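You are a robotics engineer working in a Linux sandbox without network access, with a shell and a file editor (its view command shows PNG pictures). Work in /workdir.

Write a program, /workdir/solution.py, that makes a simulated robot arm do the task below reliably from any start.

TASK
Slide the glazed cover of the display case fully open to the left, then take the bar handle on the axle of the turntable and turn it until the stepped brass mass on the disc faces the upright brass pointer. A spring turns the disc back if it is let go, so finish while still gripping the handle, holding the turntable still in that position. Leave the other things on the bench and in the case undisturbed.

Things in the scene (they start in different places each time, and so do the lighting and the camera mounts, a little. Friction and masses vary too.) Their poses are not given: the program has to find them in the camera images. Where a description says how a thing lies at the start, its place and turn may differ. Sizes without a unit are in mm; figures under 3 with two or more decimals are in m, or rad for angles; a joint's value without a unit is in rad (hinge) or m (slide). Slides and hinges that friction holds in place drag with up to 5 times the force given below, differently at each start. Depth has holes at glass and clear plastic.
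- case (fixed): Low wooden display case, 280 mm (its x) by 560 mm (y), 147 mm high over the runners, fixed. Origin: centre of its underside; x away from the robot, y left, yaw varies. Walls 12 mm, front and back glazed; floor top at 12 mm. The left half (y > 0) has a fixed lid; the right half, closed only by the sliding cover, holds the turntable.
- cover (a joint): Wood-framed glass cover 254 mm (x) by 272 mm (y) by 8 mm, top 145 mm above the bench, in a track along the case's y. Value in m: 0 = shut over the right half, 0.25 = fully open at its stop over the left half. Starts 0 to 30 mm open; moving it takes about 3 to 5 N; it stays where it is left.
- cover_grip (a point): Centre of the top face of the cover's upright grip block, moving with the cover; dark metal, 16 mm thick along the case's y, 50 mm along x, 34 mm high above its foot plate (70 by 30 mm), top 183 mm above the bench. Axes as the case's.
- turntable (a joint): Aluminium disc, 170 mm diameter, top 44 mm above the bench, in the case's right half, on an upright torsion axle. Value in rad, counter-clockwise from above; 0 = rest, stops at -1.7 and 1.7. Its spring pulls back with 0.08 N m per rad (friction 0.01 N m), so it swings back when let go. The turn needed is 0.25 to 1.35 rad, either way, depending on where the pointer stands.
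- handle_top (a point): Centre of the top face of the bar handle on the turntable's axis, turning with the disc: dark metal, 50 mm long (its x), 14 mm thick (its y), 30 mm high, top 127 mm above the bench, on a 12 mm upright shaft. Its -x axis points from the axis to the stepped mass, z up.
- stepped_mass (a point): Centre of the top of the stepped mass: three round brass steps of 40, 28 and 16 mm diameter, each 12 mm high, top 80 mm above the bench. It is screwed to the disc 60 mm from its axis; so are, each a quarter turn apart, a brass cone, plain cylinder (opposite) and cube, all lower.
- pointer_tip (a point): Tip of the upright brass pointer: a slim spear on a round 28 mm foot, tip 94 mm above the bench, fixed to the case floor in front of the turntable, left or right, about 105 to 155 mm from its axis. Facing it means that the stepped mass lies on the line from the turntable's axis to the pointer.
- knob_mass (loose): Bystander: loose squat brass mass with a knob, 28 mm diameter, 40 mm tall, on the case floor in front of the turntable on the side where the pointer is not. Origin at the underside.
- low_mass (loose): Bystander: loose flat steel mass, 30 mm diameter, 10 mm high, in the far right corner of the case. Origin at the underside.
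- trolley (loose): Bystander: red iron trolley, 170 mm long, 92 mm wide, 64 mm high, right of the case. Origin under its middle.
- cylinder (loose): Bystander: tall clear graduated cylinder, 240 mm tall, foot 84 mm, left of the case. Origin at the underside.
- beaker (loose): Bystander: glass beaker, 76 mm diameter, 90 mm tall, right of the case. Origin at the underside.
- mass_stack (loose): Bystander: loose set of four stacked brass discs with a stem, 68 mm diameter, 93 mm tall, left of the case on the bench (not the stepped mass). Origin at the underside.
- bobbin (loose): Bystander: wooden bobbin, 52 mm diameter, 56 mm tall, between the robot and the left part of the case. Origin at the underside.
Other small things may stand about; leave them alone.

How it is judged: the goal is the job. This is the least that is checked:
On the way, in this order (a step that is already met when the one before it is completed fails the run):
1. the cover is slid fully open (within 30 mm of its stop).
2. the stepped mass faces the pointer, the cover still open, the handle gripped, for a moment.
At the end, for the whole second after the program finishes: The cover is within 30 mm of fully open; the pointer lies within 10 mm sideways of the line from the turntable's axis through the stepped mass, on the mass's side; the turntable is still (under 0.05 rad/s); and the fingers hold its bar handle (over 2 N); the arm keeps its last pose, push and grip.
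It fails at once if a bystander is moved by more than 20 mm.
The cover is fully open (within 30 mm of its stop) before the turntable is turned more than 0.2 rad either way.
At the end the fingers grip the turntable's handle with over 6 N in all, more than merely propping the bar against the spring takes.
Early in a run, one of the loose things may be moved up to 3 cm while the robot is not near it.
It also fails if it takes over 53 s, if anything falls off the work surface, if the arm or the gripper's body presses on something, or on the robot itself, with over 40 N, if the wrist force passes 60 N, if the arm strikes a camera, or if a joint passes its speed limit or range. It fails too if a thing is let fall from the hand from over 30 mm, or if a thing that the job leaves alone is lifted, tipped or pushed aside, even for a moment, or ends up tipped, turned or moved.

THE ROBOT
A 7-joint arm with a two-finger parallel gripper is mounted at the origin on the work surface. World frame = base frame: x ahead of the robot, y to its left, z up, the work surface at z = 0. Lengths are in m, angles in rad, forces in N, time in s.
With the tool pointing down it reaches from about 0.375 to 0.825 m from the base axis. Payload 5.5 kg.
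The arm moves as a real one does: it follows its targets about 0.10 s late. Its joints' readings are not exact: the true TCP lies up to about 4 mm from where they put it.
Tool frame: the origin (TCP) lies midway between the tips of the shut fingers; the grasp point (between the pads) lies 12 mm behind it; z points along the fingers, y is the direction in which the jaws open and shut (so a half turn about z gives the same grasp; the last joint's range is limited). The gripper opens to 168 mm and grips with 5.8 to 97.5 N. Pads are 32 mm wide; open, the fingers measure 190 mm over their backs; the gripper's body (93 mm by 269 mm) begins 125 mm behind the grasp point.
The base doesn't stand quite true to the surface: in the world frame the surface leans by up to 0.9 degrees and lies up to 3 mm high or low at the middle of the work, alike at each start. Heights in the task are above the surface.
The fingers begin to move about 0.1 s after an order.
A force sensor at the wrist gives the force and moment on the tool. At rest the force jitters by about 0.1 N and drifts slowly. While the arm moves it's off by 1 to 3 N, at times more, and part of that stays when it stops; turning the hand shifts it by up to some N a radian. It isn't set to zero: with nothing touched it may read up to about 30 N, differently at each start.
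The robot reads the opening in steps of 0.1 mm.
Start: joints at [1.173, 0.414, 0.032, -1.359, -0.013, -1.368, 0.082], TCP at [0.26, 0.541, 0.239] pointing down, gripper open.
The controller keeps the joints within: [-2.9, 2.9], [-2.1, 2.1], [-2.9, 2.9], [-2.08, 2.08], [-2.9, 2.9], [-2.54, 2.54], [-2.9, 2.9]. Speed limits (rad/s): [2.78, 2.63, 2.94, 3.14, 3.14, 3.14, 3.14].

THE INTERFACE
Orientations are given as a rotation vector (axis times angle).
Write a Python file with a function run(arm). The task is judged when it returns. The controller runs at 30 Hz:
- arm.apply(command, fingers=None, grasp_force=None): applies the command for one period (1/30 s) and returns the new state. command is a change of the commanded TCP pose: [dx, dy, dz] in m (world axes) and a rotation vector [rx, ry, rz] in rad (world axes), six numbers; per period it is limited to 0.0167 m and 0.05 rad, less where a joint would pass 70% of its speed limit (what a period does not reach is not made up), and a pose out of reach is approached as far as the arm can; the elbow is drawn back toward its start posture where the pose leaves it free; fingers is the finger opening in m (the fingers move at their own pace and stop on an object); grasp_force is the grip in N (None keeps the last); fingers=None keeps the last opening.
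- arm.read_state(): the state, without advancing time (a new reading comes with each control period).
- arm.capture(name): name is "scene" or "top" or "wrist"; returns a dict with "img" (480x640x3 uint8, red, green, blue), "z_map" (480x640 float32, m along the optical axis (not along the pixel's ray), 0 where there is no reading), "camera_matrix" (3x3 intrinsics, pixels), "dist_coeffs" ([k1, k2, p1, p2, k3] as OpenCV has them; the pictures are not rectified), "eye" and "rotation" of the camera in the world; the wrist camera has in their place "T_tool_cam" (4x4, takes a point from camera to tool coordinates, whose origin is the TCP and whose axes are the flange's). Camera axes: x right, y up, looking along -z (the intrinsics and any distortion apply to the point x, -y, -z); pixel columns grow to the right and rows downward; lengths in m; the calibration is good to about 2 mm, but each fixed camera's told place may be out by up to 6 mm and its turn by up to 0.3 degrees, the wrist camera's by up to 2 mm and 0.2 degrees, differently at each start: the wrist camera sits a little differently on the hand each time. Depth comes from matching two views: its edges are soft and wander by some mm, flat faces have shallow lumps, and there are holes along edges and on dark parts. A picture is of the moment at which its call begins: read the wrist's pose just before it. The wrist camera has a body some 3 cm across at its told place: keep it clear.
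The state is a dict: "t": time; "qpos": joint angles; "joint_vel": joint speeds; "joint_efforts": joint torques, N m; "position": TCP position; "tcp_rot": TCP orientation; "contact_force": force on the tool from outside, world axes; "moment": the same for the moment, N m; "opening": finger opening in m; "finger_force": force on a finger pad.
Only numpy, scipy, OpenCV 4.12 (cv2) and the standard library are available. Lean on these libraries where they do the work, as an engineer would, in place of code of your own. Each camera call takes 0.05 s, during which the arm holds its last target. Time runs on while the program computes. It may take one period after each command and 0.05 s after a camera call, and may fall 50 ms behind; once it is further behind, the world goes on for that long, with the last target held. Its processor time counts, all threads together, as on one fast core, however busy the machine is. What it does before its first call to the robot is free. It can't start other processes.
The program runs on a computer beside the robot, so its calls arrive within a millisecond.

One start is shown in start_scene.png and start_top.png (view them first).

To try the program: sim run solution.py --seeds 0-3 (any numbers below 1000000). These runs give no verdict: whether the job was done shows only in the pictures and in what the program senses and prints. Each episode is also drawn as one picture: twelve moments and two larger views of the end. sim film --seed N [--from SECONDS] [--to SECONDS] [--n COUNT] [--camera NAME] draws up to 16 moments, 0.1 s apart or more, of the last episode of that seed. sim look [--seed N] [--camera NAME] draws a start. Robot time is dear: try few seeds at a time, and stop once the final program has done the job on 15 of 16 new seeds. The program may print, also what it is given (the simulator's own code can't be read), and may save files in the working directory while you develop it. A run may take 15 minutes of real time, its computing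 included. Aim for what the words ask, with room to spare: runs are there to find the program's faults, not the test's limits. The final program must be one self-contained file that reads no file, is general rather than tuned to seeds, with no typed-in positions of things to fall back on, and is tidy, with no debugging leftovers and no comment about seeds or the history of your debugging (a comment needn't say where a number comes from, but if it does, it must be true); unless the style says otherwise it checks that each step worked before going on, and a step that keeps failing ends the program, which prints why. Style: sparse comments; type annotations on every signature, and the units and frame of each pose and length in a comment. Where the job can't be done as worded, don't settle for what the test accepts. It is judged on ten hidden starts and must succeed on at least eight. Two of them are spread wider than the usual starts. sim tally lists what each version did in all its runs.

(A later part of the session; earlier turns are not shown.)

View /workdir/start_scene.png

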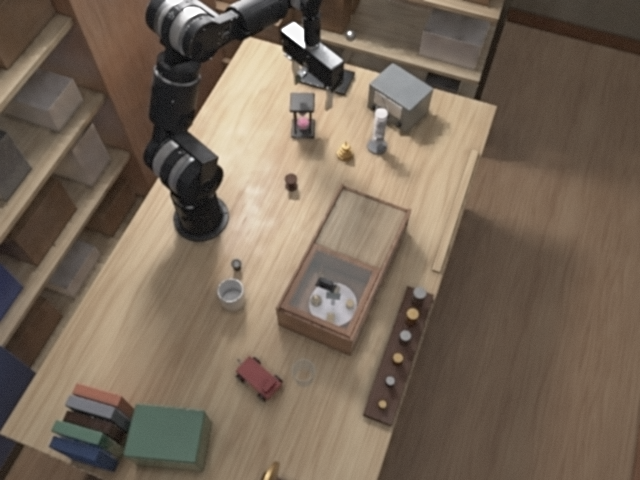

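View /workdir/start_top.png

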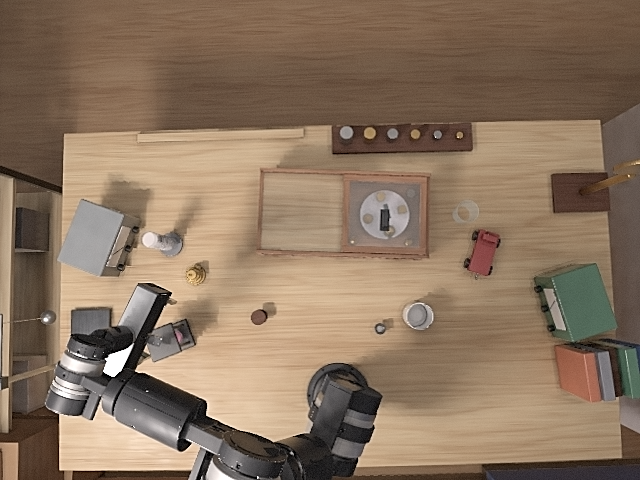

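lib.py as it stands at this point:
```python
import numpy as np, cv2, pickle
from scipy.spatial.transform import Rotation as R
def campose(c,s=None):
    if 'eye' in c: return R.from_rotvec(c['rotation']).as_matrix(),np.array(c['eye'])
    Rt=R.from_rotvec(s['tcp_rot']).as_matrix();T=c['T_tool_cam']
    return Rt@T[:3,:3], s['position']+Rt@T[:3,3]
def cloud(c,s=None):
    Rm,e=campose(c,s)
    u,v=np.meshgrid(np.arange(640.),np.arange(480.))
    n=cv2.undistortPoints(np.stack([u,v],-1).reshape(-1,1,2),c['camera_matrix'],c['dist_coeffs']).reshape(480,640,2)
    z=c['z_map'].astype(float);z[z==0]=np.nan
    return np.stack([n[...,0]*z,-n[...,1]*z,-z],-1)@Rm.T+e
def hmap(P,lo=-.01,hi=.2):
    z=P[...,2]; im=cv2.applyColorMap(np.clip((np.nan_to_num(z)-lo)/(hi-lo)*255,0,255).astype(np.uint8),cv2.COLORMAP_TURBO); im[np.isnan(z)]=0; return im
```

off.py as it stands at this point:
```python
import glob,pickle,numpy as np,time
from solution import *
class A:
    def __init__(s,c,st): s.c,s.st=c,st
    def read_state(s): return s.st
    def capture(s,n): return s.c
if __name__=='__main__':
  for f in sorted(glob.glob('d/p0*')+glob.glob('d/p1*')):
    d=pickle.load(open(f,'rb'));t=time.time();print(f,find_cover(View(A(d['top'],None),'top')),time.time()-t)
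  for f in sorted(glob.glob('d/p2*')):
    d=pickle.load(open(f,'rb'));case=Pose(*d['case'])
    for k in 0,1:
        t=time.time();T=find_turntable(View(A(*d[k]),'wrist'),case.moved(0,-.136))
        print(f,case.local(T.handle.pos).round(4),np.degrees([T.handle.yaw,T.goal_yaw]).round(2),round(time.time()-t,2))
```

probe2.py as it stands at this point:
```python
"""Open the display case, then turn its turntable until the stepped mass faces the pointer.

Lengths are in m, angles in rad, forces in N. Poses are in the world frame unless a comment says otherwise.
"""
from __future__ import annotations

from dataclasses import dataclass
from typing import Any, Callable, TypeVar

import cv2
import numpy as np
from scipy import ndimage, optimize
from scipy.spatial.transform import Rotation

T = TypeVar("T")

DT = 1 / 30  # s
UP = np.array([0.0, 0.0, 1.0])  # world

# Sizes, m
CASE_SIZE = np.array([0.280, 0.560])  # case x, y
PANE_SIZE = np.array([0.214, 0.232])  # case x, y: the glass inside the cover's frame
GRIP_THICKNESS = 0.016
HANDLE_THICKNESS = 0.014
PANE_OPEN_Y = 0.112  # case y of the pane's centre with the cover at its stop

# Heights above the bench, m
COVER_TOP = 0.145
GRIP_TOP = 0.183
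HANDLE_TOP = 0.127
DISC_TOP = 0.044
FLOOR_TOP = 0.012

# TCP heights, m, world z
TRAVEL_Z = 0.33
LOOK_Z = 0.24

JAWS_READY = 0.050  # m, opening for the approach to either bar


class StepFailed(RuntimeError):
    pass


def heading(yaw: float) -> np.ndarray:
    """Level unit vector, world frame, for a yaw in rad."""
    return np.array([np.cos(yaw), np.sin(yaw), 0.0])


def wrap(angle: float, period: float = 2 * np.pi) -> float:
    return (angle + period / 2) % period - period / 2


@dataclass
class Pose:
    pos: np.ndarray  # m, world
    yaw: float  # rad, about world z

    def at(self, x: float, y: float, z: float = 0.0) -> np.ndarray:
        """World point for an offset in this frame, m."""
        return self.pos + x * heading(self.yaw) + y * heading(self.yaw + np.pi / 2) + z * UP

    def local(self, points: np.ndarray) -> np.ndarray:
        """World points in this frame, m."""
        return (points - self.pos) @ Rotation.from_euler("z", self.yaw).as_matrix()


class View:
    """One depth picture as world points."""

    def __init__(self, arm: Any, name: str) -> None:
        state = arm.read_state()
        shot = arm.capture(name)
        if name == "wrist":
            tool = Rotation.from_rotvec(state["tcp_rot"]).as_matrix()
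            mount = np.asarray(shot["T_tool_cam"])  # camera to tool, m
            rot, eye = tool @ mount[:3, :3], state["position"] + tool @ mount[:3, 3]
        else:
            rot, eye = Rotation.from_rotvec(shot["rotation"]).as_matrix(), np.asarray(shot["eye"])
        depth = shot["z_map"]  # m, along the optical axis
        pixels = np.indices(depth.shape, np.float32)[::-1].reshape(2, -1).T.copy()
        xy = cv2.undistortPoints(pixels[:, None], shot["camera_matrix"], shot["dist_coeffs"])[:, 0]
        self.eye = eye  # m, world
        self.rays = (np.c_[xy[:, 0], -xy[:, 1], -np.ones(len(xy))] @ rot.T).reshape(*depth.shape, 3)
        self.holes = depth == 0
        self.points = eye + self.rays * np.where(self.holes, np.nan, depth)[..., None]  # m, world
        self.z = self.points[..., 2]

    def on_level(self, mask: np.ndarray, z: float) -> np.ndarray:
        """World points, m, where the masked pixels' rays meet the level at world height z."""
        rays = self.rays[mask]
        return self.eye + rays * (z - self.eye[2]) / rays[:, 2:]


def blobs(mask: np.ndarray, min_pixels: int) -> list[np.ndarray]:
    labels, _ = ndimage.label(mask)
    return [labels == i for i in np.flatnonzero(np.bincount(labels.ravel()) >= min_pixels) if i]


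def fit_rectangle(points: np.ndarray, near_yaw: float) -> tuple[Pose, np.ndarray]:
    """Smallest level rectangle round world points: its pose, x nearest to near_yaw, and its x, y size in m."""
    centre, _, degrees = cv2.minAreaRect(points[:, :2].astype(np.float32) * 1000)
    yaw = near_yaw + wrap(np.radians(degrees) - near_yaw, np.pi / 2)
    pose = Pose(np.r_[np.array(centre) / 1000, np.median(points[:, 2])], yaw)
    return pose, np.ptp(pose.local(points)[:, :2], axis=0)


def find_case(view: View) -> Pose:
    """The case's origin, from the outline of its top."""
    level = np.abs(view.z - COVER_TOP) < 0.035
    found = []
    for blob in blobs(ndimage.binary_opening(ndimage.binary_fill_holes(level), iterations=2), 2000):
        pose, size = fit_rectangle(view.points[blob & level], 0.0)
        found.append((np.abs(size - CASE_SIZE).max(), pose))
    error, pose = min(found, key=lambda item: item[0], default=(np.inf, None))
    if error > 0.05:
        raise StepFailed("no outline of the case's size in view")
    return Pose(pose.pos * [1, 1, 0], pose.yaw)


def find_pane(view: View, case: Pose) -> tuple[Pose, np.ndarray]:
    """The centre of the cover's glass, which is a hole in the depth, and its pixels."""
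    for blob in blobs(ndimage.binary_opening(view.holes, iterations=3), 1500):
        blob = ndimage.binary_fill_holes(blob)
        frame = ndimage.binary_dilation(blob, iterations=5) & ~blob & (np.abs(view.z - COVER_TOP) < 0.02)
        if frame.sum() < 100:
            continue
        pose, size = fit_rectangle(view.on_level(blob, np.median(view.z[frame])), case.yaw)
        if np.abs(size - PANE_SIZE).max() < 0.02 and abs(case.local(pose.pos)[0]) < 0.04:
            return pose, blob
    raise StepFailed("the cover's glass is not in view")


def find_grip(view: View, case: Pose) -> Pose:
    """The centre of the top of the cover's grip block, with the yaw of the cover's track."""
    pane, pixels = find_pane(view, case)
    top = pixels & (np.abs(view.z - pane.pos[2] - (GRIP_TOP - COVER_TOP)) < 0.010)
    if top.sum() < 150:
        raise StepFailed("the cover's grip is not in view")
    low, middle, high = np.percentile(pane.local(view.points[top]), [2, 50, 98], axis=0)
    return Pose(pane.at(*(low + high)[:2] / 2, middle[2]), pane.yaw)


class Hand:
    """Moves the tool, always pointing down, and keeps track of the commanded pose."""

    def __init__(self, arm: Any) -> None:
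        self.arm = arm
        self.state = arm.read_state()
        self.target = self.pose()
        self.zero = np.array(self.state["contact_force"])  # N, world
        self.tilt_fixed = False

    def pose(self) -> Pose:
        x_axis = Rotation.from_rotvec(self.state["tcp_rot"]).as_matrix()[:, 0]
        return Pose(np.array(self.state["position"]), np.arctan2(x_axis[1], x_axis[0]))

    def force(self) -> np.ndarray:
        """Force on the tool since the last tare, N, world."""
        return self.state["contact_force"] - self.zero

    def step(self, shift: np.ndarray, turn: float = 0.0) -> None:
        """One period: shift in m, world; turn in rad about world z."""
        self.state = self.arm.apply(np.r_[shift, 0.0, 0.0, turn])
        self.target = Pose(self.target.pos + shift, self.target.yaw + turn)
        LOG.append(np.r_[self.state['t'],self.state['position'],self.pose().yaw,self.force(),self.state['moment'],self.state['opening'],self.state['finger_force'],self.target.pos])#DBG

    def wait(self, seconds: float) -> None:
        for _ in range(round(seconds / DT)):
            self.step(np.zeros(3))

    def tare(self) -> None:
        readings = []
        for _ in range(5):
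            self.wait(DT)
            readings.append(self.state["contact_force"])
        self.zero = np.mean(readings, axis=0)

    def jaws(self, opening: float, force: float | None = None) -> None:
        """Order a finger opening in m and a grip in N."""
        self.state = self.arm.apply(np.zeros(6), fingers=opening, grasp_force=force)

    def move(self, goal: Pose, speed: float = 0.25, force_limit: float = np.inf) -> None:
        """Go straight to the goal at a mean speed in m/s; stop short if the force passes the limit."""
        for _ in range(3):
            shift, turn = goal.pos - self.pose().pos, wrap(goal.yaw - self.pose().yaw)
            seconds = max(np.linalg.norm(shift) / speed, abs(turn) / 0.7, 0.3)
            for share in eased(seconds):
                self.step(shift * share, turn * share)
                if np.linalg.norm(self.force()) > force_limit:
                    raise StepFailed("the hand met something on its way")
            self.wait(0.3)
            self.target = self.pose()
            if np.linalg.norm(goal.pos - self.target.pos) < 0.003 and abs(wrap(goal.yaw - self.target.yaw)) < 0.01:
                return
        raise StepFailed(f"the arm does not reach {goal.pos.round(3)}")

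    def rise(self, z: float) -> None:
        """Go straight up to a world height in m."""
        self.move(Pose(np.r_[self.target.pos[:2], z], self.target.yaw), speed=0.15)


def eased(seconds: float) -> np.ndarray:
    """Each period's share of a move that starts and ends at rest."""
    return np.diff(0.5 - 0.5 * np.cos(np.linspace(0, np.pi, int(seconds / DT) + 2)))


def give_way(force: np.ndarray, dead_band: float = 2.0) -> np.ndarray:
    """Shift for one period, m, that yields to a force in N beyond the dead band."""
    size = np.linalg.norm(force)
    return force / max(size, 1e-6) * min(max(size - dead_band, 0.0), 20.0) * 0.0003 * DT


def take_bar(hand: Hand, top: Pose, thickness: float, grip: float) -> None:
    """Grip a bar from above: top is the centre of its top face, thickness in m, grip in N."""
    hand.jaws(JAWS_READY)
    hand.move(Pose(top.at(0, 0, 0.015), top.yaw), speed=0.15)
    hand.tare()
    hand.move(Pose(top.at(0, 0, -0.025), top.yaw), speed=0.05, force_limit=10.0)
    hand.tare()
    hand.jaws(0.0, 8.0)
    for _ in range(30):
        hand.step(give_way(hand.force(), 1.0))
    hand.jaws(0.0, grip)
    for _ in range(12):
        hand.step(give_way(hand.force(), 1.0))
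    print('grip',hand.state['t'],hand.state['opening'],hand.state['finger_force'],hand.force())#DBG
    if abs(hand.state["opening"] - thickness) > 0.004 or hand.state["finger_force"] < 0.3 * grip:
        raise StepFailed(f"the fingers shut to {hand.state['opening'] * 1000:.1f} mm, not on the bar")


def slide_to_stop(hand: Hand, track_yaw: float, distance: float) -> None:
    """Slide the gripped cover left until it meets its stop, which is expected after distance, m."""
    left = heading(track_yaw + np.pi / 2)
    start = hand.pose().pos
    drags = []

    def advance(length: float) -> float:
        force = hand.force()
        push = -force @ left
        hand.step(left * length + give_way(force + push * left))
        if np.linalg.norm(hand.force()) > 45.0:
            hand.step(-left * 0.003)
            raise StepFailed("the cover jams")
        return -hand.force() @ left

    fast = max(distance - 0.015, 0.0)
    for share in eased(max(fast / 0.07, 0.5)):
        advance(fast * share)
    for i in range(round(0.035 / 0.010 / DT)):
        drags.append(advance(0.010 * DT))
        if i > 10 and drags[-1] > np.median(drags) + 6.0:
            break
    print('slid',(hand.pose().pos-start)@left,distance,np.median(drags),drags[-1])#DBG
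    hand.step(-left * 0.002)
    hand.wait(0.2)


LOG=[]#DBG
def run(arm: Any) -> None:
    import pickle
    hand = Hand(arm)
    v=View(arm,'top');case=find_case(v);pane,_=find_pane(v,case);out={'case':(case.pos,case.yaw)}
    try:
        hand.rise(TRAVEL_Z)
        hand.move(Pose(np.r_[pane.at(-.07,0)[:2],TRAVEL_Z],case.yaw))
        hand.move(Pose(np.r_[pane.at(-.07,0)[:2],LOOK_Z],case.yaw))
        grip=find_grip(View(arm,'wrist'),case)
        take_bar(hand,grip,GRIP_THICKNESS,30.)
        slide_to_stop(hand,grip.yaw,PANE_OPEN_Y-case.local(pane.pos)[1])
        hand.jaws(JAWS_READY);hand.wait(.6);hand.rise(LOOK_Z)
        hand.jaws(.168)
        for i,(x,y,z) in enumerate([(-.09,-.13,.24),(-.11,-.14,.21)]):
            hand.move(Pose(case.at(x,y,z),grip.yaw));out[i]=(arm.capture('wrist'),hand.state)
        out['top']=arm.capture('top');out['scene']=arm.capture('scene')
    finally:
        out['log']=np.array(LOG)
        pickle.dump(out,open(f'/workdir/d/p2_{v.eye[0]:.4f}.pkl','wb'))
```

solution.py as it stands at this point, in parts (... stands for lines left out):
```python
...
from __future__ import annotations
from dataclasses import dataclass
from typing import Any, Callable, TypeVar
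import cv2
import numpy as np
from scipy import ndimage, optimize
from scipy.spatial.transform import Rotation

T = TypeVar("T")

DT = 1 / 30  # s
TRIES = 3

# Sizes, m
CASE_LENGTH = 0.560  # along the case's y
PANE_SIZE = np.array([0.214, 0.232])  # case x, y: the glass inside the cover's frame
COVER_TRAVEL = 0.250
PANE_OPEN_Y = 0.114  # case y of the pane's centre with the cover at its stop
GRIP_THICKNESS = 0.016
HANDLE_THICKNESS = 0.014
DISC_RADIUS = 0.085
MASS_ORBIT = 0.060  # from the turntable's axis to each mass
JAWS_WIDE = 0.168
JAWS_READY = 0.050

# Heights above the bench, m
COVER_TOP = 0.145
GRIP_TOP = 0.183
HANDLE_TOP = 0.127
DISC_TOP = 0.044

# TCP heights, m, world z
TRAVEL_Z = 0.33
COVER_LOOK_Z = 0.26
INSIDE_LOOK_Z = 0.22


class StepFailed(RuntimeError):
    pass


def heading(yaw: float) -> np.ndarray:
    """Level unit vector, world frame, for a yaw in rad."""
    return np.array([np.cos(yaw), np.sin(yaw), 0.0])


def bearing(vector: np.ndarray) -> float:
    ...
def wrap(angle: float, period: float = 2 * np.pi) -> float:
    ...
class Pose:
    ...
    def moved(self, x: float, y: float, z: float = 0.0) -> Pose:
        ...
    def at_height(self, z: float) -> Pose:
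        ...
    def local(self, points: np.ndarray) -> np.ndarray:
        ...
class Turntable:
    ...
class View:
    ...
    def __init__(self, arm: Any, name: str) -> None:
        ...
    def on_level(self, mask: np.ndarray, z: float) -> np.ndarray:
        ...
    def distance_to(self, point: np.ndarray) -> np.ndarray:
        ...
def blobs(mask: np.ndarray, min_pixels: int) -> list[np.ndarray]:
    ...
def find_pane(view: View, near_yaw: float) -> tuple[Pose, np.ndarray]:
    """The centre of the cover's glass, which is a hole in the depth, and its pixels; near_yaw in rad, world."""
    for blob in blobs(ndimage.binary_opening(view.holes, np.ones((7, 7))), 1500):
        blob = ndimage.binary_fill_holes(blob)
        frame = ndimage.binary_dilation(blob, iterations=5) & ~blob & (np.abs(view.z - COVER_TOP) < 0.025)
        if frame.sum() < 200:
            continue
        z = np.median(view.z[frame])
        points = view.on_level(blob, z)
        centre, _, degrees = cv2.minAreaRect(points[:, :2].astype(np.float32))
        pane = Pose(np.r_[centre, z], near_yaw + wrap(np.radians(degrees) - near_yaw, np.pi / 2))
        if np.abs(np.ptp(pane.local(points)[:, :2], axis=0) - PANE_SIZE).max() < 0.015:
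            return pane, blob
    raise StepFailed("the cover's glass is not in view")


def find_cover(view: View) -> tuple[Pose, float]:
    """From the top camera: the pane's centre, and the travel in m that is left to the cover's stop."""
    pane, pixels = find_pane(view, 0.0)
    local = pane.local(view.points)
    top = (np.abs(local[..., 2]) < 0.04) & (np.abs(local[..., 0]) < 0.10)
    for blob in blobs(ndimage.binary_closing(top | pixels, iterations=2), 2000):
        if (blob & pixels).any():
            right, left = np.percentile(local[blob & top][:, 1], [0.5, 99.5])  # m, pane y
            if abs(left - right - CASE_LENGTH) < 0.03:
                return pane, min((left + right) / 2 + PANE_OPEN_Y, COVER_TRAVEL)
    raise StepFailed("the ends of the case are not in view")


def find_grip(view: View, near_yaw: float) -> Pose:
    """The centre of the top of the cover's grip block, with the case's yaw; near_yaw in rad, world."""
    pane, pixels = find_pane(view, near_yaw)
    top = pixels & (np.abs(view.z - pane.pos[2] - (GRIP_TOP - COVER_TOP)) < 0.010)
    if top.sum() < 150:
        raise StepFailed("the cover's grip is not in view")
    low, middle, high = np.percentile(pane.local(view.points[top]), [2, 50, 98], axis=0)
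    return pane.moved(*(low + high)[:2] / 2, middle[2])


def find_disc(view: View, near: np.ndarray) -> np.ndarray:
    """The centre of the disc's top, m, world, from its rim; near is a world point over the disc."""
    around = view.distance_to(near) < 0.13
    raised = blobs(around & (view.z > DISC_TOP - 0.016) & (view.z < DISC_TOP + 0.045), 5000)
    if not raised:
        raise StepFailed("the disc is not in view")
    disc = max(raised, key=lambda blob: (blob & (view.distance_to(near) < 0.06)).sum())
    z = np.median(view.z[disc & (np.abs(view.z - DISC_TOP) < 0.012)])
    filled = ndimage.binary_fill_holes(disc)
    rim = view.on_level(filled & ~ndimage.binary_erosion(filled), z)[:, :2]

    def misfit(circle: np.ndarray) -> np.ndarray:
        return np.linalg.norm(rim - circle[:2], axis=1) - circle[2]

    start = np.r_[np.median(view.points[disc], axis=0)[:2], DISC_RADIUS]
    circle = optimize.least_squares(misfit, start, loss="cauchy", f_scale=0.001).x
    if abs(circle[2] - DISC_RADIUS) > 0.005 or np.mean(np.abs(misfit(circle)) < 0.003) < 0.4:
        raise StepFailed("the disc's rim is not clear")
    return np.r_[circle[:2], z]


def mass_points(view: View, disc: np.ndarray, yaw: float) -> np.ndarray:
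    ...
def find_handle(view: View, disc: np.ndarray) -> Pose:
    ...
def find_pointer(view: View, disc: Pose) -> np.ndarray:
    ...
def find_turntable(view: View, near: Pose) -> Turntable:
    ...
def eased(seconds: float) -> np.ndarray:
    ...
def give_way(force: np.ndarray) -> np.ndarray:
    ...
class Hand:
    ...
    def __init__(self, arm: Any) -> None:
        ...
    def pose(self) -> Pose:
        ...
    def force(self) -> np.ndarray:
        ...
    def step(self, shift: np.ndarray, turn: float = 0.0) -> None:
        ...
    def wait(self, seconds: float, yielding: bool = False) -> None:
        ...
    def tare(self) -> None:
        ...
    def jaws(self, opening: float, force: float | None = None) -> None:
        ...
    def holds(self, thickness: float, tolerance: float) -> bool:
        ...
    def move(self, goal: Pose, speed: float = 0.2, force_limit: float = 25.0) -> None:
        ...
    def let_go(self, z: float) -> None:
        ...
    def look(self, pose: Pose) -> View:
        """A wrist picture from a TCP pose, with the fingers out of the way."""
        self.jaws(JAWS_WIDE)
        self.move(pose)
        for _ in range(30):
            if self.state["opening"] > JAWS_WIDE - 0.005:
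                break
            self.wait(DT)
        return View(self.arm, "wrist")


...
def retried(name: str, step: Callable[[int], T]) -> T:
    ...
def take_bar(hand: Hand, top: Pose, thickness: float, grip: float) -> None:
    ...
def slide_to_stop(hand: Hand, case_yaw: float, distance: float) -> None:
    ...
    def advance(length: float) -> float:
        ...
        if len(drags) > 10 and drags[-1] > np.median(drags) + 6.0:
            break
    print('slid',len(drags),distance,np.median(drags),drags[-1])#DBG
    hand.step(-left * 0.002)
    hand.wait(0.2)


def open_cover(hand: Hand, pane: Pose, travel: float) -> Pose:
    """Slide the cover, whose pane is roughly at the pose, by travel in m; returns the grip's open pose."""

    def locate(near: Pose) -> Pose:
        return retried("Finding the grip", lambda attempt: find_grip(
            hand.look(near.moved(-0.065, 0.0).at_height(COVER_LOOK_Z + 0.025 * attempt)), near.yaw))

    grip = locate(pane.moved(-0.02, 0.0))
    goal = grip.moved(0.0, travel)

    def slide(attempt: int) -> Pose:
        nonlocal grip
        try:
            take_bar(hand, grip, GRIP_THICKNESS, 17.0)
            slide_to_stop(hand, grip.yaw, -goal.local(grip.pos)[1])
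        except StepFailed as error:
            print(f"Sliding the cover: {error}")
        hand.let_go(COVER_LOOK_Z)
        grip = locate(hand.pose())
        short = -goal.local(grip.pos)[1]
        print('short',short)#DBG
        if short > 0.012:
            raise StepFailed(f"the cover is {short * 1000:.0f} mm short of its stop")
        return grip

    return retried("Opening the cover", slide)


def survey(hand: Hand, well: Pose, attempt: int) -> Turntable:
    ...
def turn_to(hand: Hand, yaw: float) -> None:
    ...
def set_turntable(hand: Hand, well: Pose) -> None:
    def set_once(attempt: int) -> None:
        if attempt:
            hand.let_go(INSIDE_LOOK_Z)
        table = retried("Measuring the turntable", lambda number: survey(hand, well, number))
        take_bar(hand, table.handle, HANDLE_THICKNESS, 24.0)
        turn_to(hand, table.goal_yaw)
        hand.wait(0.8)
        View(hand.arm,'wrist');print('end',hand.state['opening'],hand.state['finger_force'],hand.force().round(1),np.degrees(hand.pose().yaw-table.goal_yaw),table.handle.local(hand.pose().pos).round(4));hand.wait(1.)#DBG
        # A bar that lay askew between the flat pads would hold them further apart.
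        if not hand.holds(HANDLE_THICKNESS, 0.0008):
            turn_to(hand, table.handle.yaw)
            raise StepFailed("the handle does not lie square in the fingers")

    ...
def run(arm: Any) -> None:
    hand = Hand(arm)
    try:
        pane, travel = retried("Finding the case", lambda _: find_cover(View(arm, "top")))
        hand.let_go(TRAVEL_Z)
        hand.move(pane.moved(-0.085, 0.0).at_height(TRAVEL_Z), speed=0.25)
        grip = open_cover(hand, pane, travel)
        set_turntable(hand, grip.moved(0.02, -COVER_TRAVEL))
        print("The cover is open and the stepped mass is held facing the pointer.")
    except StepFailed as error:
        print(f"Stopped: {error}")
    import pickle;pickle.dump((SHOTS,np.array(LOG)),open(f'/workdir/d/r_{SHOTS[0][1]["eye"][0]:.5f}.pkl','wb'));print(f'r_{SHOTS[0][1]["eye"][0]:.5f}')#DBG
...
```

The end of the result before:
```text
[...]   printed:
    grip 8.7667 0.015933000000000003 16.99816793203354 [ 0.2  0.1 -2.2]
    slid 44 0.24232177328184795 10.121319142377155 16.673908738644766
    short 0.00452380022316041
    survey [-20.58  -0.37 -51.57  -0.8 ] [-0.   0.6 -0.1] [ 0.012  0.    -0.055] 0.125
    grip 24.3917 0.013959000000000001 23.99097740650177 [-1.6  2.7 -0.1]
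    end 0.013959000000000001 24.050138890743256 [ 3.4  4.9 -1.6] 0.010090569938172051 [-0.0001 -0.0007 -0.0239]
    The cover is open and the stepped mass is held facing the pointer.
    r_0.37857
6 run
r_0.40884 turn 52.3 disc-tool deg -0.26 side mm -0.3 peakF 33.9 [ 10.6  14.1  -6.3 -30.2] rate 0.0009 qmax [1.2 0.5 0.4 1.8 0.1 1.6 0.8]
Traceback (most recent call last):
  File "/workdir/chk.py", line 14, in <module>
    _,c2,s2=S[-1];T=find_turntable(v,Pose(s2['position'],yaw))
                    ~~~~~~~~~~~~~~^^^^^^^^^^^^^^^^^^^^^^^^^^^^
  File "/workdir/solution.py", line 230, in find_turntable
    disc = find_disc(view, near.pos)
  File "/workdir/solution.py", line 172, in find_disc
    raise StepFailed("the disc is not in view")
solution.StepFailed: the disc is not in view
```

```bash
cd /workdir; cat > v3.py <<'E'
from lib import *
from off import *
import glob
np.set_printoptions(suppress=True,linewidth=200,precision=2)
S,L=pickle.load(open('d/r_0.36858.pkl','rb'))
c=S[0][1];v=View(A(c,None),'top');pane,t=find_cover(v);print(pane,t)
a=cv2.resize(np.hstack([c['img'][130:300,200:460,::-1],hmap(cloud(c))[130:300,200:460]]),None,fx=2.4616,fy=2.4616)[:,:1280]
cv2.imwrite('v.png',np.vstack([a]+[np.hstack([c['img'][...,::-1],hmap(cloud(c,s),.1,.17)])[:345] for _,c,s in S[1:3]]))
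for _,c,s in S[1:]: 
    p=find_pane(View(A(c,s),'wrist'),pane.yaw)[0];print(pane.local(p.pos)*1000,p.yaw)
for r in L[(L[:,0]>12)&(L[:,0]<14.2)][::2]: print(np.r_[r[0],r[1:4]*1000,r[5:8],r[11]*1000,r[12]])
S,L=pickle.load(open('d/r_0.38202.pkl','rb'))
for r in L[(L[:,0]>23.8)&(L[:,0]<27.2)][::2]: print(np.r_[r[0],r[1:4]*1000,np.degrees(r[4]),r[5:8],r[11]*1000,r[12],np.degrees(r[13:])])
E
python3 v3.py
```

View /workdir/v.png

```text
Pose(pos=array([0.57, 0.08, 0.15]), yaw=np.float64(-0.061941265371662446)) 0.24760822797329757
[ 0.64  7.54 -3.84] -0.05402288850253001
[  0.13 237.36  -4.48] -0.055078565558637216
[  0.13 237.31  -4.44] -0.054306648316678086
[  0.37 237.34  -4.41] -0.054921439054322896
[ 12.02 567.61 282.6  158.28  -0.56 -12.15  -2.43  15.93  16.99]
[ 12.08 567.84 286.26 158.28  -0.41 -12.47  -2.48  15.93  16.99]
[ 12.15 568.05 289.71 158.27  -0.49 -12.19  -2.26  15.93  16.99]
[ 12.22 568.25 292.92 158.27   0.55 -12.13  -2.18  15.93  16.99]
[ 12.28 568.44 295.9  158.27   0.15 -12.06  -2.42  15.93  16.99]
[ 12.35 568.61 298.62 158.26  -0.41 -12.32  -2.29  15.93  16.99]
[ 12.42 568.76 301.09 158.26  -0.34 -12.18  -2.33  15.93  16.99]
[ 12.48 568.9  303.31 158.25  -0.77 -12.22  -2.37  15.93  16.99]
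[ 12.55 569.02 305.26 158.26  -0.44 -12.    -2.56  15.93  16.99]
[ 12.62 569.13 306.93 158.25   0.08 -11.78  -2.59  15.93  16.99]
[ 12.68 569.21 308.34 158.25   0.21 -11.28  -1.99  15.93  16.99]
[ 12.75 569.29 309.47 158.25  -0.01 -11.56  -1.95  15.93  16.99]
[ 12.82 569.33 310.32 158.24   0.05 -11.69  -1.84  15.93  16.99]
[ 12.88 569.37 310.89 158.25  -0.19 -11.5   -1.81  15.93  16.99]
[ 12.95 569.39 311.18 158.25  -0.04 -11.66  -2.76  15.93  16.99]
[ 13.02 569.4  311.49 158.25   0.27 -12.03  -3.91  15.93  16.99]
[ 13.08 569.45 312.1  158.25  -0.25 -12.07  -2.82  15.93  16.99]
[ 13.15 569.46 312.27 158.24  -1.14 -16.09  -1.17  16.07  17.01]
[ 13.22 569.45 312.27 158.23  -1.32 -19.46  -0.17  16.07  17.04]
[ 13.28 569.45 312.28 158.22  -1.82 -22.     0.8   16.07  17.04]
[ 13.35 569.46 312.27 158.2   -2.55 -21.43   4.78  16.07  17.02]
[ 13.42 569.45 312.27 158.2   -2.64 -21.35   4.52  16.07  17.03]
[ 13.48 569.46 312.27 158.2   -2.72 -21.4    4.5   16.07  17.03]
[ 13.58 569.46 312.27 158.2   -2.56 -21.34   4.51  16.07  17.03]
[ 13.65 569.14 313.32 158.12  -0.67  -0.06  -0.44  23.55   0.  ]
[ 13.72 568.73 314.28 158.12  -0.61  -0.59  -0.66  36.38   0.  ]
[ 13.78 568.61 315.5  158.42  -0.16  -0.36  -0.17  46.39   0.  ]
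[ 13.85 568.6  316.78 158.64   0.12  -0.09  -0.14  49.07   0.  ]
[ 13.92 568.44 317.81 158.45   0.1   -0.23  -0.35  49.77   0.  ]
[ 13.98 568.17 318.5  158.01   0.08  -0.01  -0.57  49.91   0.  ]
[ 14.05 567.93 318.94 157.58   0.15  -0.27  -0.61  50.05   0.  ]
[ 14.12 568.02 319.33 157.55  -0.46  -0.22  -1.32  50.05   0.  ]
[ 14.18 568.01 319.3  159.02   0.    -0.4   -1.05  50.05   0.  ]
[  23.82  602.96 -100.9   111.22   21.1    -0.06   -0.03   -0.74   50.05    0.     -5.74   30.54    0.34  -86.12   -0.17  -63.38  -26.47]
[  23.89  602.99 -100.56  108.23   21.13    0.21    0.32   -0.46   50.05    0.     -5.7    30.71    0.34  -86.3    -0.17  -63.04  -26.47]
[  23.96  603.03 -100.37  106.15   21.15    0.24   -0.07   -0.49   50.05    0.     -5.67   30.83    0.32  -86.43   -0.17  -62.79  -26.47]
[  24.02  603.08 -100.22  104.95   21.17    0.48   -0.17   -0.25   50.05    0.     -5.64   30.9     0.3   -86.51   -0.17  -62.64  -26.47]
[  24.09  603.2  -100.07  104.61   21.19    0.34   -0.12   -0.43   50.05    0.     -5.62   30.91    0.3   -86.54   -0.17  -62.58  -26.47]
[  24.16  603.34 -100.    104.62   21.19    0.32   -0.22   -0.09   50.05    0.     -5.61   30.91    0.3   -86.54   -0.17  -62.56  -26.47]
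[ 24.23 603.37 -99.98 104.61  21.2    0.4   -0.13  -0.28  50.05   0.    -5.61  30.91   0.3  -86.54  -0.17 -62.56 -26.47]
[ 24.29 603.36 -99.99 104.61  21.2    0.42  -0.12  -0.17  50.05   0.    -5.61  30.91   0.3  -86.54  -0.17 -62.56 -26.47]
[ 24.36 603.36 -99.99 104.61  21.2    0.42  -0.21  -0.14  50.05   0.    -5.61  30.91   0.3  -86.54  -0.17 -62.56 -26.47]
[ 24.43 603.37 -99.98 104.61  21.2    0.38  -0.16  -0.12  50.05   0.    -5.61  30.91   0.3  -86.54  -0.17 -62.56 -26.47]
[ 24.52 603.37 -99.98 104.61  21.2   -0.01  -0.03  -0.13  50.05   0.    -5.61  30.91   0.3  -86.54  -0.17 -62.56 -26.47]
[ 24.59 603.36 -99.99 104.61  21.2   -0.11  -0.07  -0.08  47.52   0.    -5.61  30.91   0.3  -86.54  -0.17 -62.56 -26.47]
[ 24.66 603.36 -99.99 104.61  21.2   -0.    -0.08  -0.11  36.52   0.    -5.61  30.91   0.3  -86.54  -0.17 -62.56 -26.47]
[ 24.73 603.36 -99.99 104.61  21.2   -0.03  -0.13  -0.07  22.7    0.    -5.61  30.91   0.3  -86.54  -0.17 -62.56 -26.47]
[ 24.79 603.2  -99.54 104.53  21.17  -6.45   9.59  12.68  13.96   7.64  -5.61  30.91   0.3  -86.55  -0.12 -62.57 -26.47]
[ 24.86 603.18 -99.51 104.51  21.18  -4.16   7.15  13.39  13.96   8.    -5.6   30.91   0.3  -86.55  -0.12 -62.57 -26.47]
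[ 24.93 603.19 -99.51 104.51  21.18  -4.27   7.14  13.45  13.96   8.    -5.6   30.91   0.3  -86.55  -0.12 -62.57 -26.47]
[ 24.99 603.19 -99.48 104.51  21.19  -4.45   3.14  12.45  13.96   8.    -5.6   30.91   0.3  -86.55  -0.12 -62.57 -26.47]
[ 25.06 603.2  -99.46 104.51  21.19  -4.68  -0.4   11.12  13.96   8.    -5.59  30.91   0.3  -86.55  -0.12 -62.57 -26.47]
[ 25.12 603.19 -99.45 104.52  21.19  -3.18  -1.18   5.07  13.96   8.    -5.59  30.91   0.3  -86.56  -0.12 -62.56 -26.47]
[ 25.19 603.16 -99.46 104.55  21.19   3.2   -2.78  -5.13  13.96   8.    -5.59  30.9    0.3  -86.57  -0.13 -62.55 -26.47]
[ 25.29 603.14 -99.45 104.57  21.2   10.86  -5.44 -17.94  13.96  24.    -5.59  30.88   0.3  -86.59  -0.13 -62.54 -26.47]
[ 25.36 603.14 -99.45 104.56  21.2    8.94  -5.15 -16.44  13.96  24.    -5.59  30.88   0.3  -86.59  -0.13 -62.53 -26.47]
[ 25.43 603.15 -99.45 104.57  21.2    6.78  -4.75 -14.99  13.96  24.    -5.59  30.88   0.3  -86.59  -0.13 -62.53 -26.47]
[ 25.49 603.16 -99.45 104.57  21.2    5.06  -4.36 -13.68  13.96  24.    -5.59  30.88   0.3  -86.59  -0.13 -62.53 -26.47]
[ 25.56 603.17 -99.46 104.57  21.2    4.65  -4.41 -13.54  13.96  24.    -5.59  30.88   0.3  -86.59  -0.13 -62.53 -26.47]
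[ 25.62 603.17 -99.46 104.56  21.19   2.78  -4.   -12.03  13.96  24.    -5.59  30.88   0.3  -86.59  -0.12 -62.53 -26.47]
[ 25.69 603.18 -99.46 104.55  21.2    0.62  -3.36  -8.06  13.96  24.    -5.59  30.88   0.3  -86.59  -0.12 -62.53 -26.47]
[ 25.76 603.18 -99.49 104.52  21.22  -0.93   1.56   5.7   13.96  24.    -5.59  30.89   0.3  -86.59  -0.13 -62.53 -26.49]
[ 25.82 603.21 -99.45 104.51  21.75  -9.15   0.96  10.75  13.96  24.    -5.6   30.89   0.36 -86.59  -0.22 -62.54 -26.93]
[ 25.89 603.25 -99.42 104.45  22.57 -21.93   3.84  39.47  13.96  24.01  -5.67  30.88   0.51 -86.6   -0.35 -62.57 -27.64]
[ 25.99 603.44 -99.24 104.06  23.86 -18.26   3.02  40.97  13.96  24.    -5.85  30.88   0.8  -86.64  -0.51 -62.57 -28.79]
[ 26.06 603.83 -98.75 103.55  24.12  -0.17   0.73  -0.8   21.29   0.    -5.9   30.89   0.9  -86.68  -0.51 -62.48 -29.01]
[ 26.12 603.61 -98.62 103.4   24.2    0.06   0.17  -0.    34.12   0.    -5.9   30.88   0.91 -86.71  -0.51 -62.48 -29.09]
[ 26.19 603.56 -98.65 103.38  24.24  -0.06   0.63   0.3   45.54   0.    -5.91  30.88   0.91 -86.71  -0.51 -62.48 -29.13]
[ 26.26 603.51 -98.93 103.38  24.23  -0.01   0.62  -0.09  48.93   0.    -5.93  30.88   0.91 -86.71  -0.51 -62.48 -29.15]
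[ 26.32 603.45 -99.31 103.37  24.2   -0.03   0.54   0.08  49.77   0.    -5.97  30.88   0.91 -86.71  -0.51 -62.48 -29.16]
[ 26.39 603.39 -99.78 103.39  24.19  -0.07   0.36   0.14  49.91   0.    -6.    30.88   0.91 -86.71  -0.52 -62.48 -29.17]
[  26.46  603.35 -100.07  103.4    24.18    0.08    0.58    0.01   49.91    0.     -6.02   30.88    0.91  -86.71   -0.53  -62.48  -29.18]
[  26.52  603.33 -100.2   103.42   24.17   -0.12    0.5    -0.16   50.05    0.     -6.04   30.88    0.91  -86.71   -0.53  -62.48  -29.18]
[  26.59  603.36 -100.06  104.32   24.18    1.16    0.16   -1.93   50.05    0.     -6.05   30.8     0.94  -86.7    -0.53  -62.54  -29.18]
[ 26.66 601.24 -99.68 108.8   24.19  -1.07   0.63  -2.85  50.05   0.    -6.07  30.52   0.98 -86.47  -0.53 -63.31 -29.18]
[ 26.73 601.   -99.64 118.43  24.2   -1.2   -0.06  -2.74  50.05   0.    -6.11  30.     1.03 -85.82  -0.54 -64.52 -29.18]
[ 26.79 602.27 -99.91 131.62  24.23  -0.64  -1.48  -2.03  50.05   0.    -6.16  29.31   1.11 -84.91  -0.58 -65.96 -29.18]
[  26.86  603.09 -100.03  146.53   24.25   -0.09    1.4    -1.11   50.05    0.     -6.23   28.56    1.21  -83.87   -0.62  -67.64  -29.18]
[  26.93  603.58 -100.09  162.14   24.28    0.36    0.32    0.74   50.05    0.     -6.32   27.81    1.34  -82.72   -0.66  -69.45  -29.18]
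[  26.99  604.03 -100.13  177.61   24.32   -0.29    0.64    0.96   50.05    0.     -6.41   27.12    1.48  -81.51   -0.71  -71.27  -29.18]
[  27.06  604.51 -100.18  191.96   24.35    0.86   -0.41    0.89   50.05    0.     -6.51   26.53    1.64  -80.32   -0.76  -72.96  -29.18]
[  27.12  604.94 -100.23  204.23   24.34   -0.11   -0.48    0.54   50.05    0.     -6.61   26.06    1.78  -79.26   -0.81  -74.42  -29.14]
[  27.19  605.25 -100.26  213.58   24.33    0.39    0.06    0.7    50.05    0.     -6.69   25.73    1.91  -78.41   -0.85  -75.55  -29.09]
```

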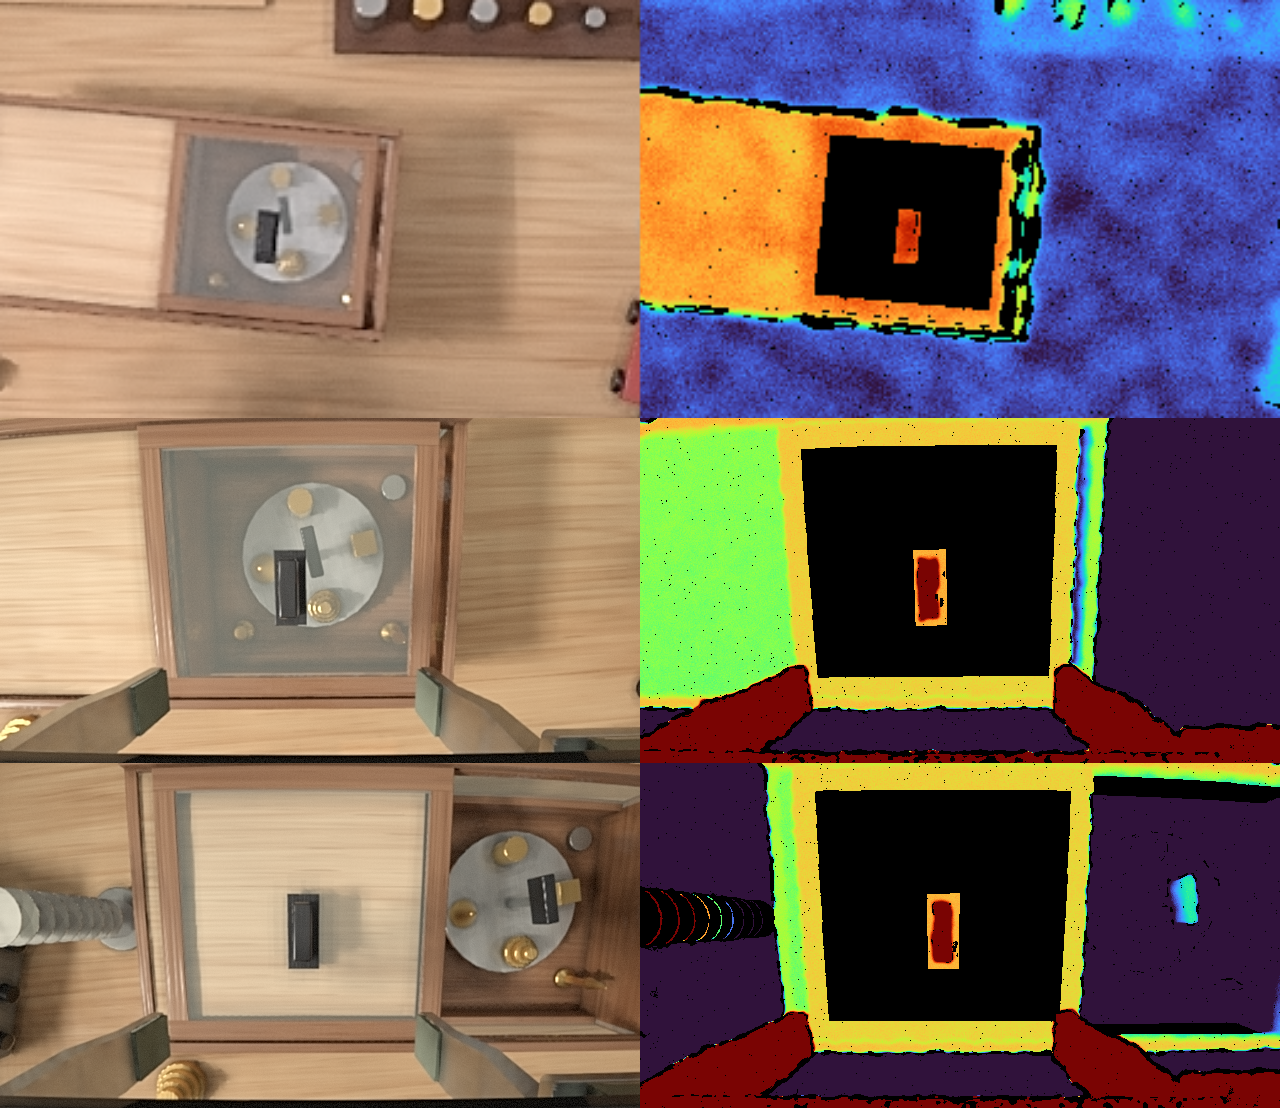

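```bash
cd /workdir; python3 - <<'E'
s=open('solution.py').read()
a=s.index('def find_cover');b=s.index('def find_disc')
s=s[:a]+'''def find_grip(view: View, near_yaw: float) -> Pose:
    """The centre of the top of the cover's grip block, with the case's yaw; near_yaw in rad, world."""
    pane, pixels = find_pane(view, near_yaw)
    top = pixels & (np.abs(view.z - pane.pos[2] - (GRIP_TOP - COVER_TOP)) < 0.010)
    if top.sum() < 150:
        raise StepFailed("the cover's grip is not in view")
    low, middle, high = np.percentile(pane.local(view.points[top]), [2, 50, 98], axis=0)
    return pane.moved(*(low + high)[:2] / 2, middle[2])


def find_travel(view: View, grip: Pose) -> float:
    """How far, m, the nearly shut cover is from its stop, judged from the case's right end."""
    local = grip.local(view.points).reshape(-1, 3)
    x, y, z = local[np.abs(local[:, 2] + GRIP_TOP - COVER_TOP) < 0.035].T
    strips = [y[(np.abs(x - middle) < 0.005) & (y > -0.20)] for middle in np.arange(-0.05, 0.10, 0.01)]
    right_end = np.median([strip.min(initial=0.0) for strip in strips])  # m, grip y
    travel = right_end + CASE_LENGTH / 2 + GRIP_OPEN_Y
    if not COVER_TRAVEL - 0.055 < travel < COVER_TRAVEL + 0.010:
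        raise StepFailed("the case's right end is not clear")
    return travel


'''+s[b:]
s=s.replace("PANE_OPEN_Y = 0.114  # case y of the pane's centre with the cover at its stop","GRIP_OPEN_Y = 0.114  # case y of the grip with the cover at its stop\nGRIP_X = -0.020  # case x of the grip")
a=s.index('def open_cover');b=s.index('    def slide(attempt')
s=s[:a]+'''def open_cover(hand: Hand, rough_grip: Pose) -> Pose:
    """Slide the cover to its stop; returns the grip's pose there."""

    def view_from(near: Pose, attempt: int) -> View:
        return hand.look(near.moved(-COVER_LOOK_BACK, 0.0).at_height(COVER_LOOK_Z + 0.025 * attempt))

    def measure(attempt: int) -> tuple[Pose, Pose]:
        view = view_from(rough_grip, attempt)
        shut = find_grip(view, rough_grip.yaw)
        return shut, shut.moved(0.0, find_travel(view, shut))

    grip, goal = retried("Measuring the cover", measure)

'''+s[b:]
s=s.replace('''        grip = locate(hand.pose())
''','''        near = hand.pose()
        grip = retried("Finding the grip", lambda number: find_grip(view_from(near, number), near.yaw))
''')
s=s.replace("JAWS_READY = 0.050\n","JAWS_READY = 0.050\nCOVER_LOOK_BACK = 0.065  # from the grip toward the robot, which puts the wrist camera over it\n")
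s=s.replace('''        pane, travel = retried("Finding the case", lambda _: find_cover(View(arm, "top")))
        hand.let_go(TRAVEL_Z)
        hand.move(pane.moved(-0.085, 0.0).at_height(TRAVEL_Z), speed=0.25)
        grip = open_cover(hand, pane, travel)
        set_turntable(hand, grip.moved(0.02, -COVER_TRAVEL))''','''        pane, _ = retried("Finding the case", lambda _: find_pane(View(arm, "top"), 0.0))
        hand.let_go(TRAVEL_Z)
        hand.move(pane.moved(GRIP_X - COVER_LOOK_BACK, 0.0).at_height(TRAVEL_Z), speed=0.25)
        grip = open_cover(hand, pane.moved(GRIP_X, 0.0))
        set_turntable(hand, grip.moved(-GRIP_X, -COVER_TRAVEL))''')
s=s.replace("HANDLE_THICKNESS, 24.0","HANDLE_THICKNESS, HANDLE_FORCE").replace("GRIP_THICKNESS, 17.0","GRIP_THICKNESS, COVER_FORCE")
s=s.replace("INSIDE_LOOK_Z = 0.22\n","INSIDE_LOOK_Z = 0.22\n\n# Grips, N: light enough for the pads to slip before the track or the axle is loaded hard\nCOVER_FORCE = 17.0\nHANDLE_FORCE = 15.0\n")
open('solution.py','w').write(s)
E
cat > off2.py <<'E'
from off import *
for f in sorted(glob.glob('d/r_*')):
    S,L=pickle.load(open(f,'rb'));p,_=find_pane(View(A(*S[0][1:]),'top'),0.)
    v=View(A(*S[1][1:]),'wrist');g=find_grip(v,p.yaw);g2=find_grip(View(A(*S[2][1:]),'wrist'),p.yaw)
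    t=find_travel(v,g);print(f,p.pos.round(3),round(p.yaw,2),round(t,4),(1000*(g.local(g2.pos)-[0,t,0])).round(1))
E
python3 off2.py
```

```text
d/r_0.36858.pkl [0.575 0.076 0.148] -0.06 0.2204 [ 1.8  9.7 -0.5]
d/r_0.37272.pkl [ 0.52  -0.039  0.145] -0.11 0.238 [ 1.7  5.1 -0.5]
d/r_0.37857.pkl [0.512 0.013 0.131] -0.11 0.2303 [ 1.5  7.5 -0.6]
d/r_0.38169.pkl [ 0.524 -0.077  0.138] -0.06 0.2386 [ 1.1  6.8 -0.4]
d/r_0.38202.pkl [ 0.586 -0.096  0.148] 0.06 0.2373 [ 1.1  7.7 -0.2]
d/r_0.38308.pkl [ 0.642 -0.084  0.151] -0.1 0.223 [ 1.   8.4 -0.2]
d/r_0.39610.pkl [ 0.619 -0.104  0.149] 0.02 0.2378 [ 1.4  7.7 -0.4]
d/r_0.40366.pkl [0.619 0.108 0.15 ] 0.07 0.2426 [ 0.9  6.  -0.6]
d/r_0.40842.pkl [ 0.585 -0.155  0.14 ] -0.09 0.2349 [ 1.2  8.7 -0.2]
d/r_0.40884.pkl [ 0.523 -0.024  0.149] -0.03 0.23 [ 1.1  7.4 -0.5]
```

```bash
cd /workdir; python3 - <<'E'
s=open('solution.py').read()
s=s.replace("CASE_LENGTH = 0.560  # along the case's y\n","")
s=s.replace("GRIP_OPEN_Y = 0.114  # case y of the grip with the cover at its stop","END_TO_OPEN_GRIP = 0.401  # case y, from the case's right end as depth shows it to the grip with the cover at its stop")
s=s.replace("right_end + CASE_LENGTH / 2 + GRIP_OPEN_Y","right_end + END_TO_OPEN_GRIP").replace("COVER_TRAVEL - 0.055 < travel < COVER_TRAVEL + 0.010","COVER_TRAVEL - 0.060 < travel < COVER_TRAVEL + 0.012")
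s=s.replace("COVER_TOP) < 0.025)","COVER_TOP) < 0.035)")
s=s.replace("JAWS_READY = 0.050\n","JAWS_READY = 0.050\nMIN_REACH = 0.385  # from the base axis\n")
s=s.replace('''        self.jaws(JAWS_WIDE)
        self.move(pose)
''','''        self.jaws(JAWS_WIDE)
        outward = max(MIN_REACH - np.linalg.norm(pose.pos[:2]), 0.0) * heading(bearing(pose.pos))
        self.move(Pose(pose.pos + outward, pose.yaw))
''')
s=s.replace("PANE_SIZE).max() < 0.015","PANE_SIZE).max() < 0.02")
open('solution.py','w').write(s)
E
sim run solution.py --seeds 7,9,12,13 | grep -v -e ends -e drawn | tee o.txt; python3 chk.py $(grep -o 'r_0[0-9.]*' o.txt)
```

```text
seed 7: ran (30.72 s, 0.15 s of it while the program computed)
  peaks (forces smoothed over 0.04 s; joint_speed as a share of its limit): {'wrist_N': 31.59, 'joint_speed': 0.2}
  printed:
    grip 8.65 0.016074 17.00014740228653 [-0.9 -3.2  0.3]
    slid 59 0.2278825870628428 12.229577722018256 19.428291782943457
    short -0.0023293407562698268
    survey [ 9.7   0.21 43.8  -0.57] [-0.1 -0.2 -0.3] [ 0.014  0.    -0.055] 0.139
    grip 24.5667 0.013959000000000001 14.993773698806763 [-4.3 -2.5  4.7]
    end 0.013959000000000001 14.987145960330963 [-9.1 -1.3 13. ] -0.05805888879504736 [-0.0005 -0.0013 -0.0246]
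    The cover is open and the stepped mass is held facing the pointer.
    r_0.36858
seed 9: ran (31.44 s, 0.07 s of it while the program computed)
  peaks (forces smoothed over 0.04 s; joint_speed as a share of its limit): {'wrist_N': 28.24, 'joint_speed': 0.25}
  printed:
    grip 9.2333 0.015933000000000003 16.998296678066254 [ 0.1 -1.3 -2.2]
    slid 44 0.24395839047128534 4.77482995058221 17.93723535946133
    short -0.0012830567286755167
    survey [21.16 -0.16 49.08  0.12] [-0.6 -0.2  0.1] [ 0.021  0.    -0.055] 0.147
    grip 25.5583 0.013959000000000001 14.998502433300018 [  3.7  -3.5 -13.4]
    end 0.013959000000000001 14.999874383211136 [-5.  -2.   9.7] 0.02550003517683014 [ 0.0001  0.0024 -0.0242]
    The cover is open and the stepped mass is held facing the pointer.
    r_0.38202
seed 12: ran (32.0 s, 0.13 s of it while the program computed)
  peaks (forces smoothed over 0.04 s; joint_speed as a share of its limit): {'wrist_N': 28.52, 'joint_speed': 0.22}
  printed:
    grip 9.1 0.015933000000000003 16.99725329875946 [-0.2 -0.7  1.2]
    slid 42 0.24728075450116763 4.954634271167789 17.72872552910666
    short -5.785764472735582e-05
    survey [-19.28  -0.22  41.51   0.2 ] [ 0.1 -0.2  0.1] [ 0.015 -0.008 -0.055] 0.132
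    grip 24.6833 0.013959000000000001 14.973427802324295 [-1.7 -4.  -0.2]
    end 0.013959000000000001 15.005752444267273 [ 1.5 -5.3  1.3] 0.0224336472732401 [-0.0011 -0.001  -0.0237]
    The cover is open and the stepped mass is held facing the pointer.
    r_0.39131
seed 13: ran (30.95 s, 0.05 s of it while the program computed)
  peaks (forces smoothed over 0.04 s; joint_speed as a share of its limit): {'wrist_N': 28.33, 'joint_speed': 0.23}
  printed:
    grip 9.0 0.015933000000000003 17.009628117084503 [-0.5 -2.1 -1.3]
    slid 43 0.23434568931628258 3.01354652218559 9.384543700939147
    short -0.000245718255732935
    survey [-22.61  -0.06 -49.67  -0.18] [ 0.   0.7 -0. ] [ 0.011  0.    -0.055] 0.126
    grip 24.3 0.013959000000000001 14.979804754257202 [-4.2 -2.6 -0.6]
    end 0.014100000000000001 15.005300045013428 [ 6.   3.8 -3.9] 0.00960170563737747 [-0.0008 -0.0021 -0.0244]
    The cover is open and the stepped mass is held facing the pointer.
    r_0.40592
4 run
r_0.36858 turn 33.5 disc-tool deg 0.33 side mm 1.4 peakF 33.7 [  9.5  13.2 -13.4 -28. ] rate 0.0009 qmax [1.2 0.6 0.3 1.7 0.1 1.6 0.7]
r_0.38202 turn 28.2 disc-tool deg 0.09 side mm 0.2 peakF 30.2 [ 12.4  13.7  -3.5 -26.7] rate 0.0005 qmax [1.2 0.5 0.4 1.7 0.1 1.6 0.9]
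r_0.39131 turn 61.1 disc-tool deg -0.42 side mm -1.2 peakF 30.3 [ 11.4  11.7  -6.  -27.3] rate 0.0013 qmax [1.2 0.4 0.5 1.8 0.1 1.6 0.9]
r_0.40592 turn -27.1 disc-tool deg -0.21 side mm -0.2 peakF 29.8 [ 10.5  11.3  -3.9 -27.4] rate 0.0008 qmax [1.2 0.6 0.3 1.6 0.1 1.6 0.9]
```

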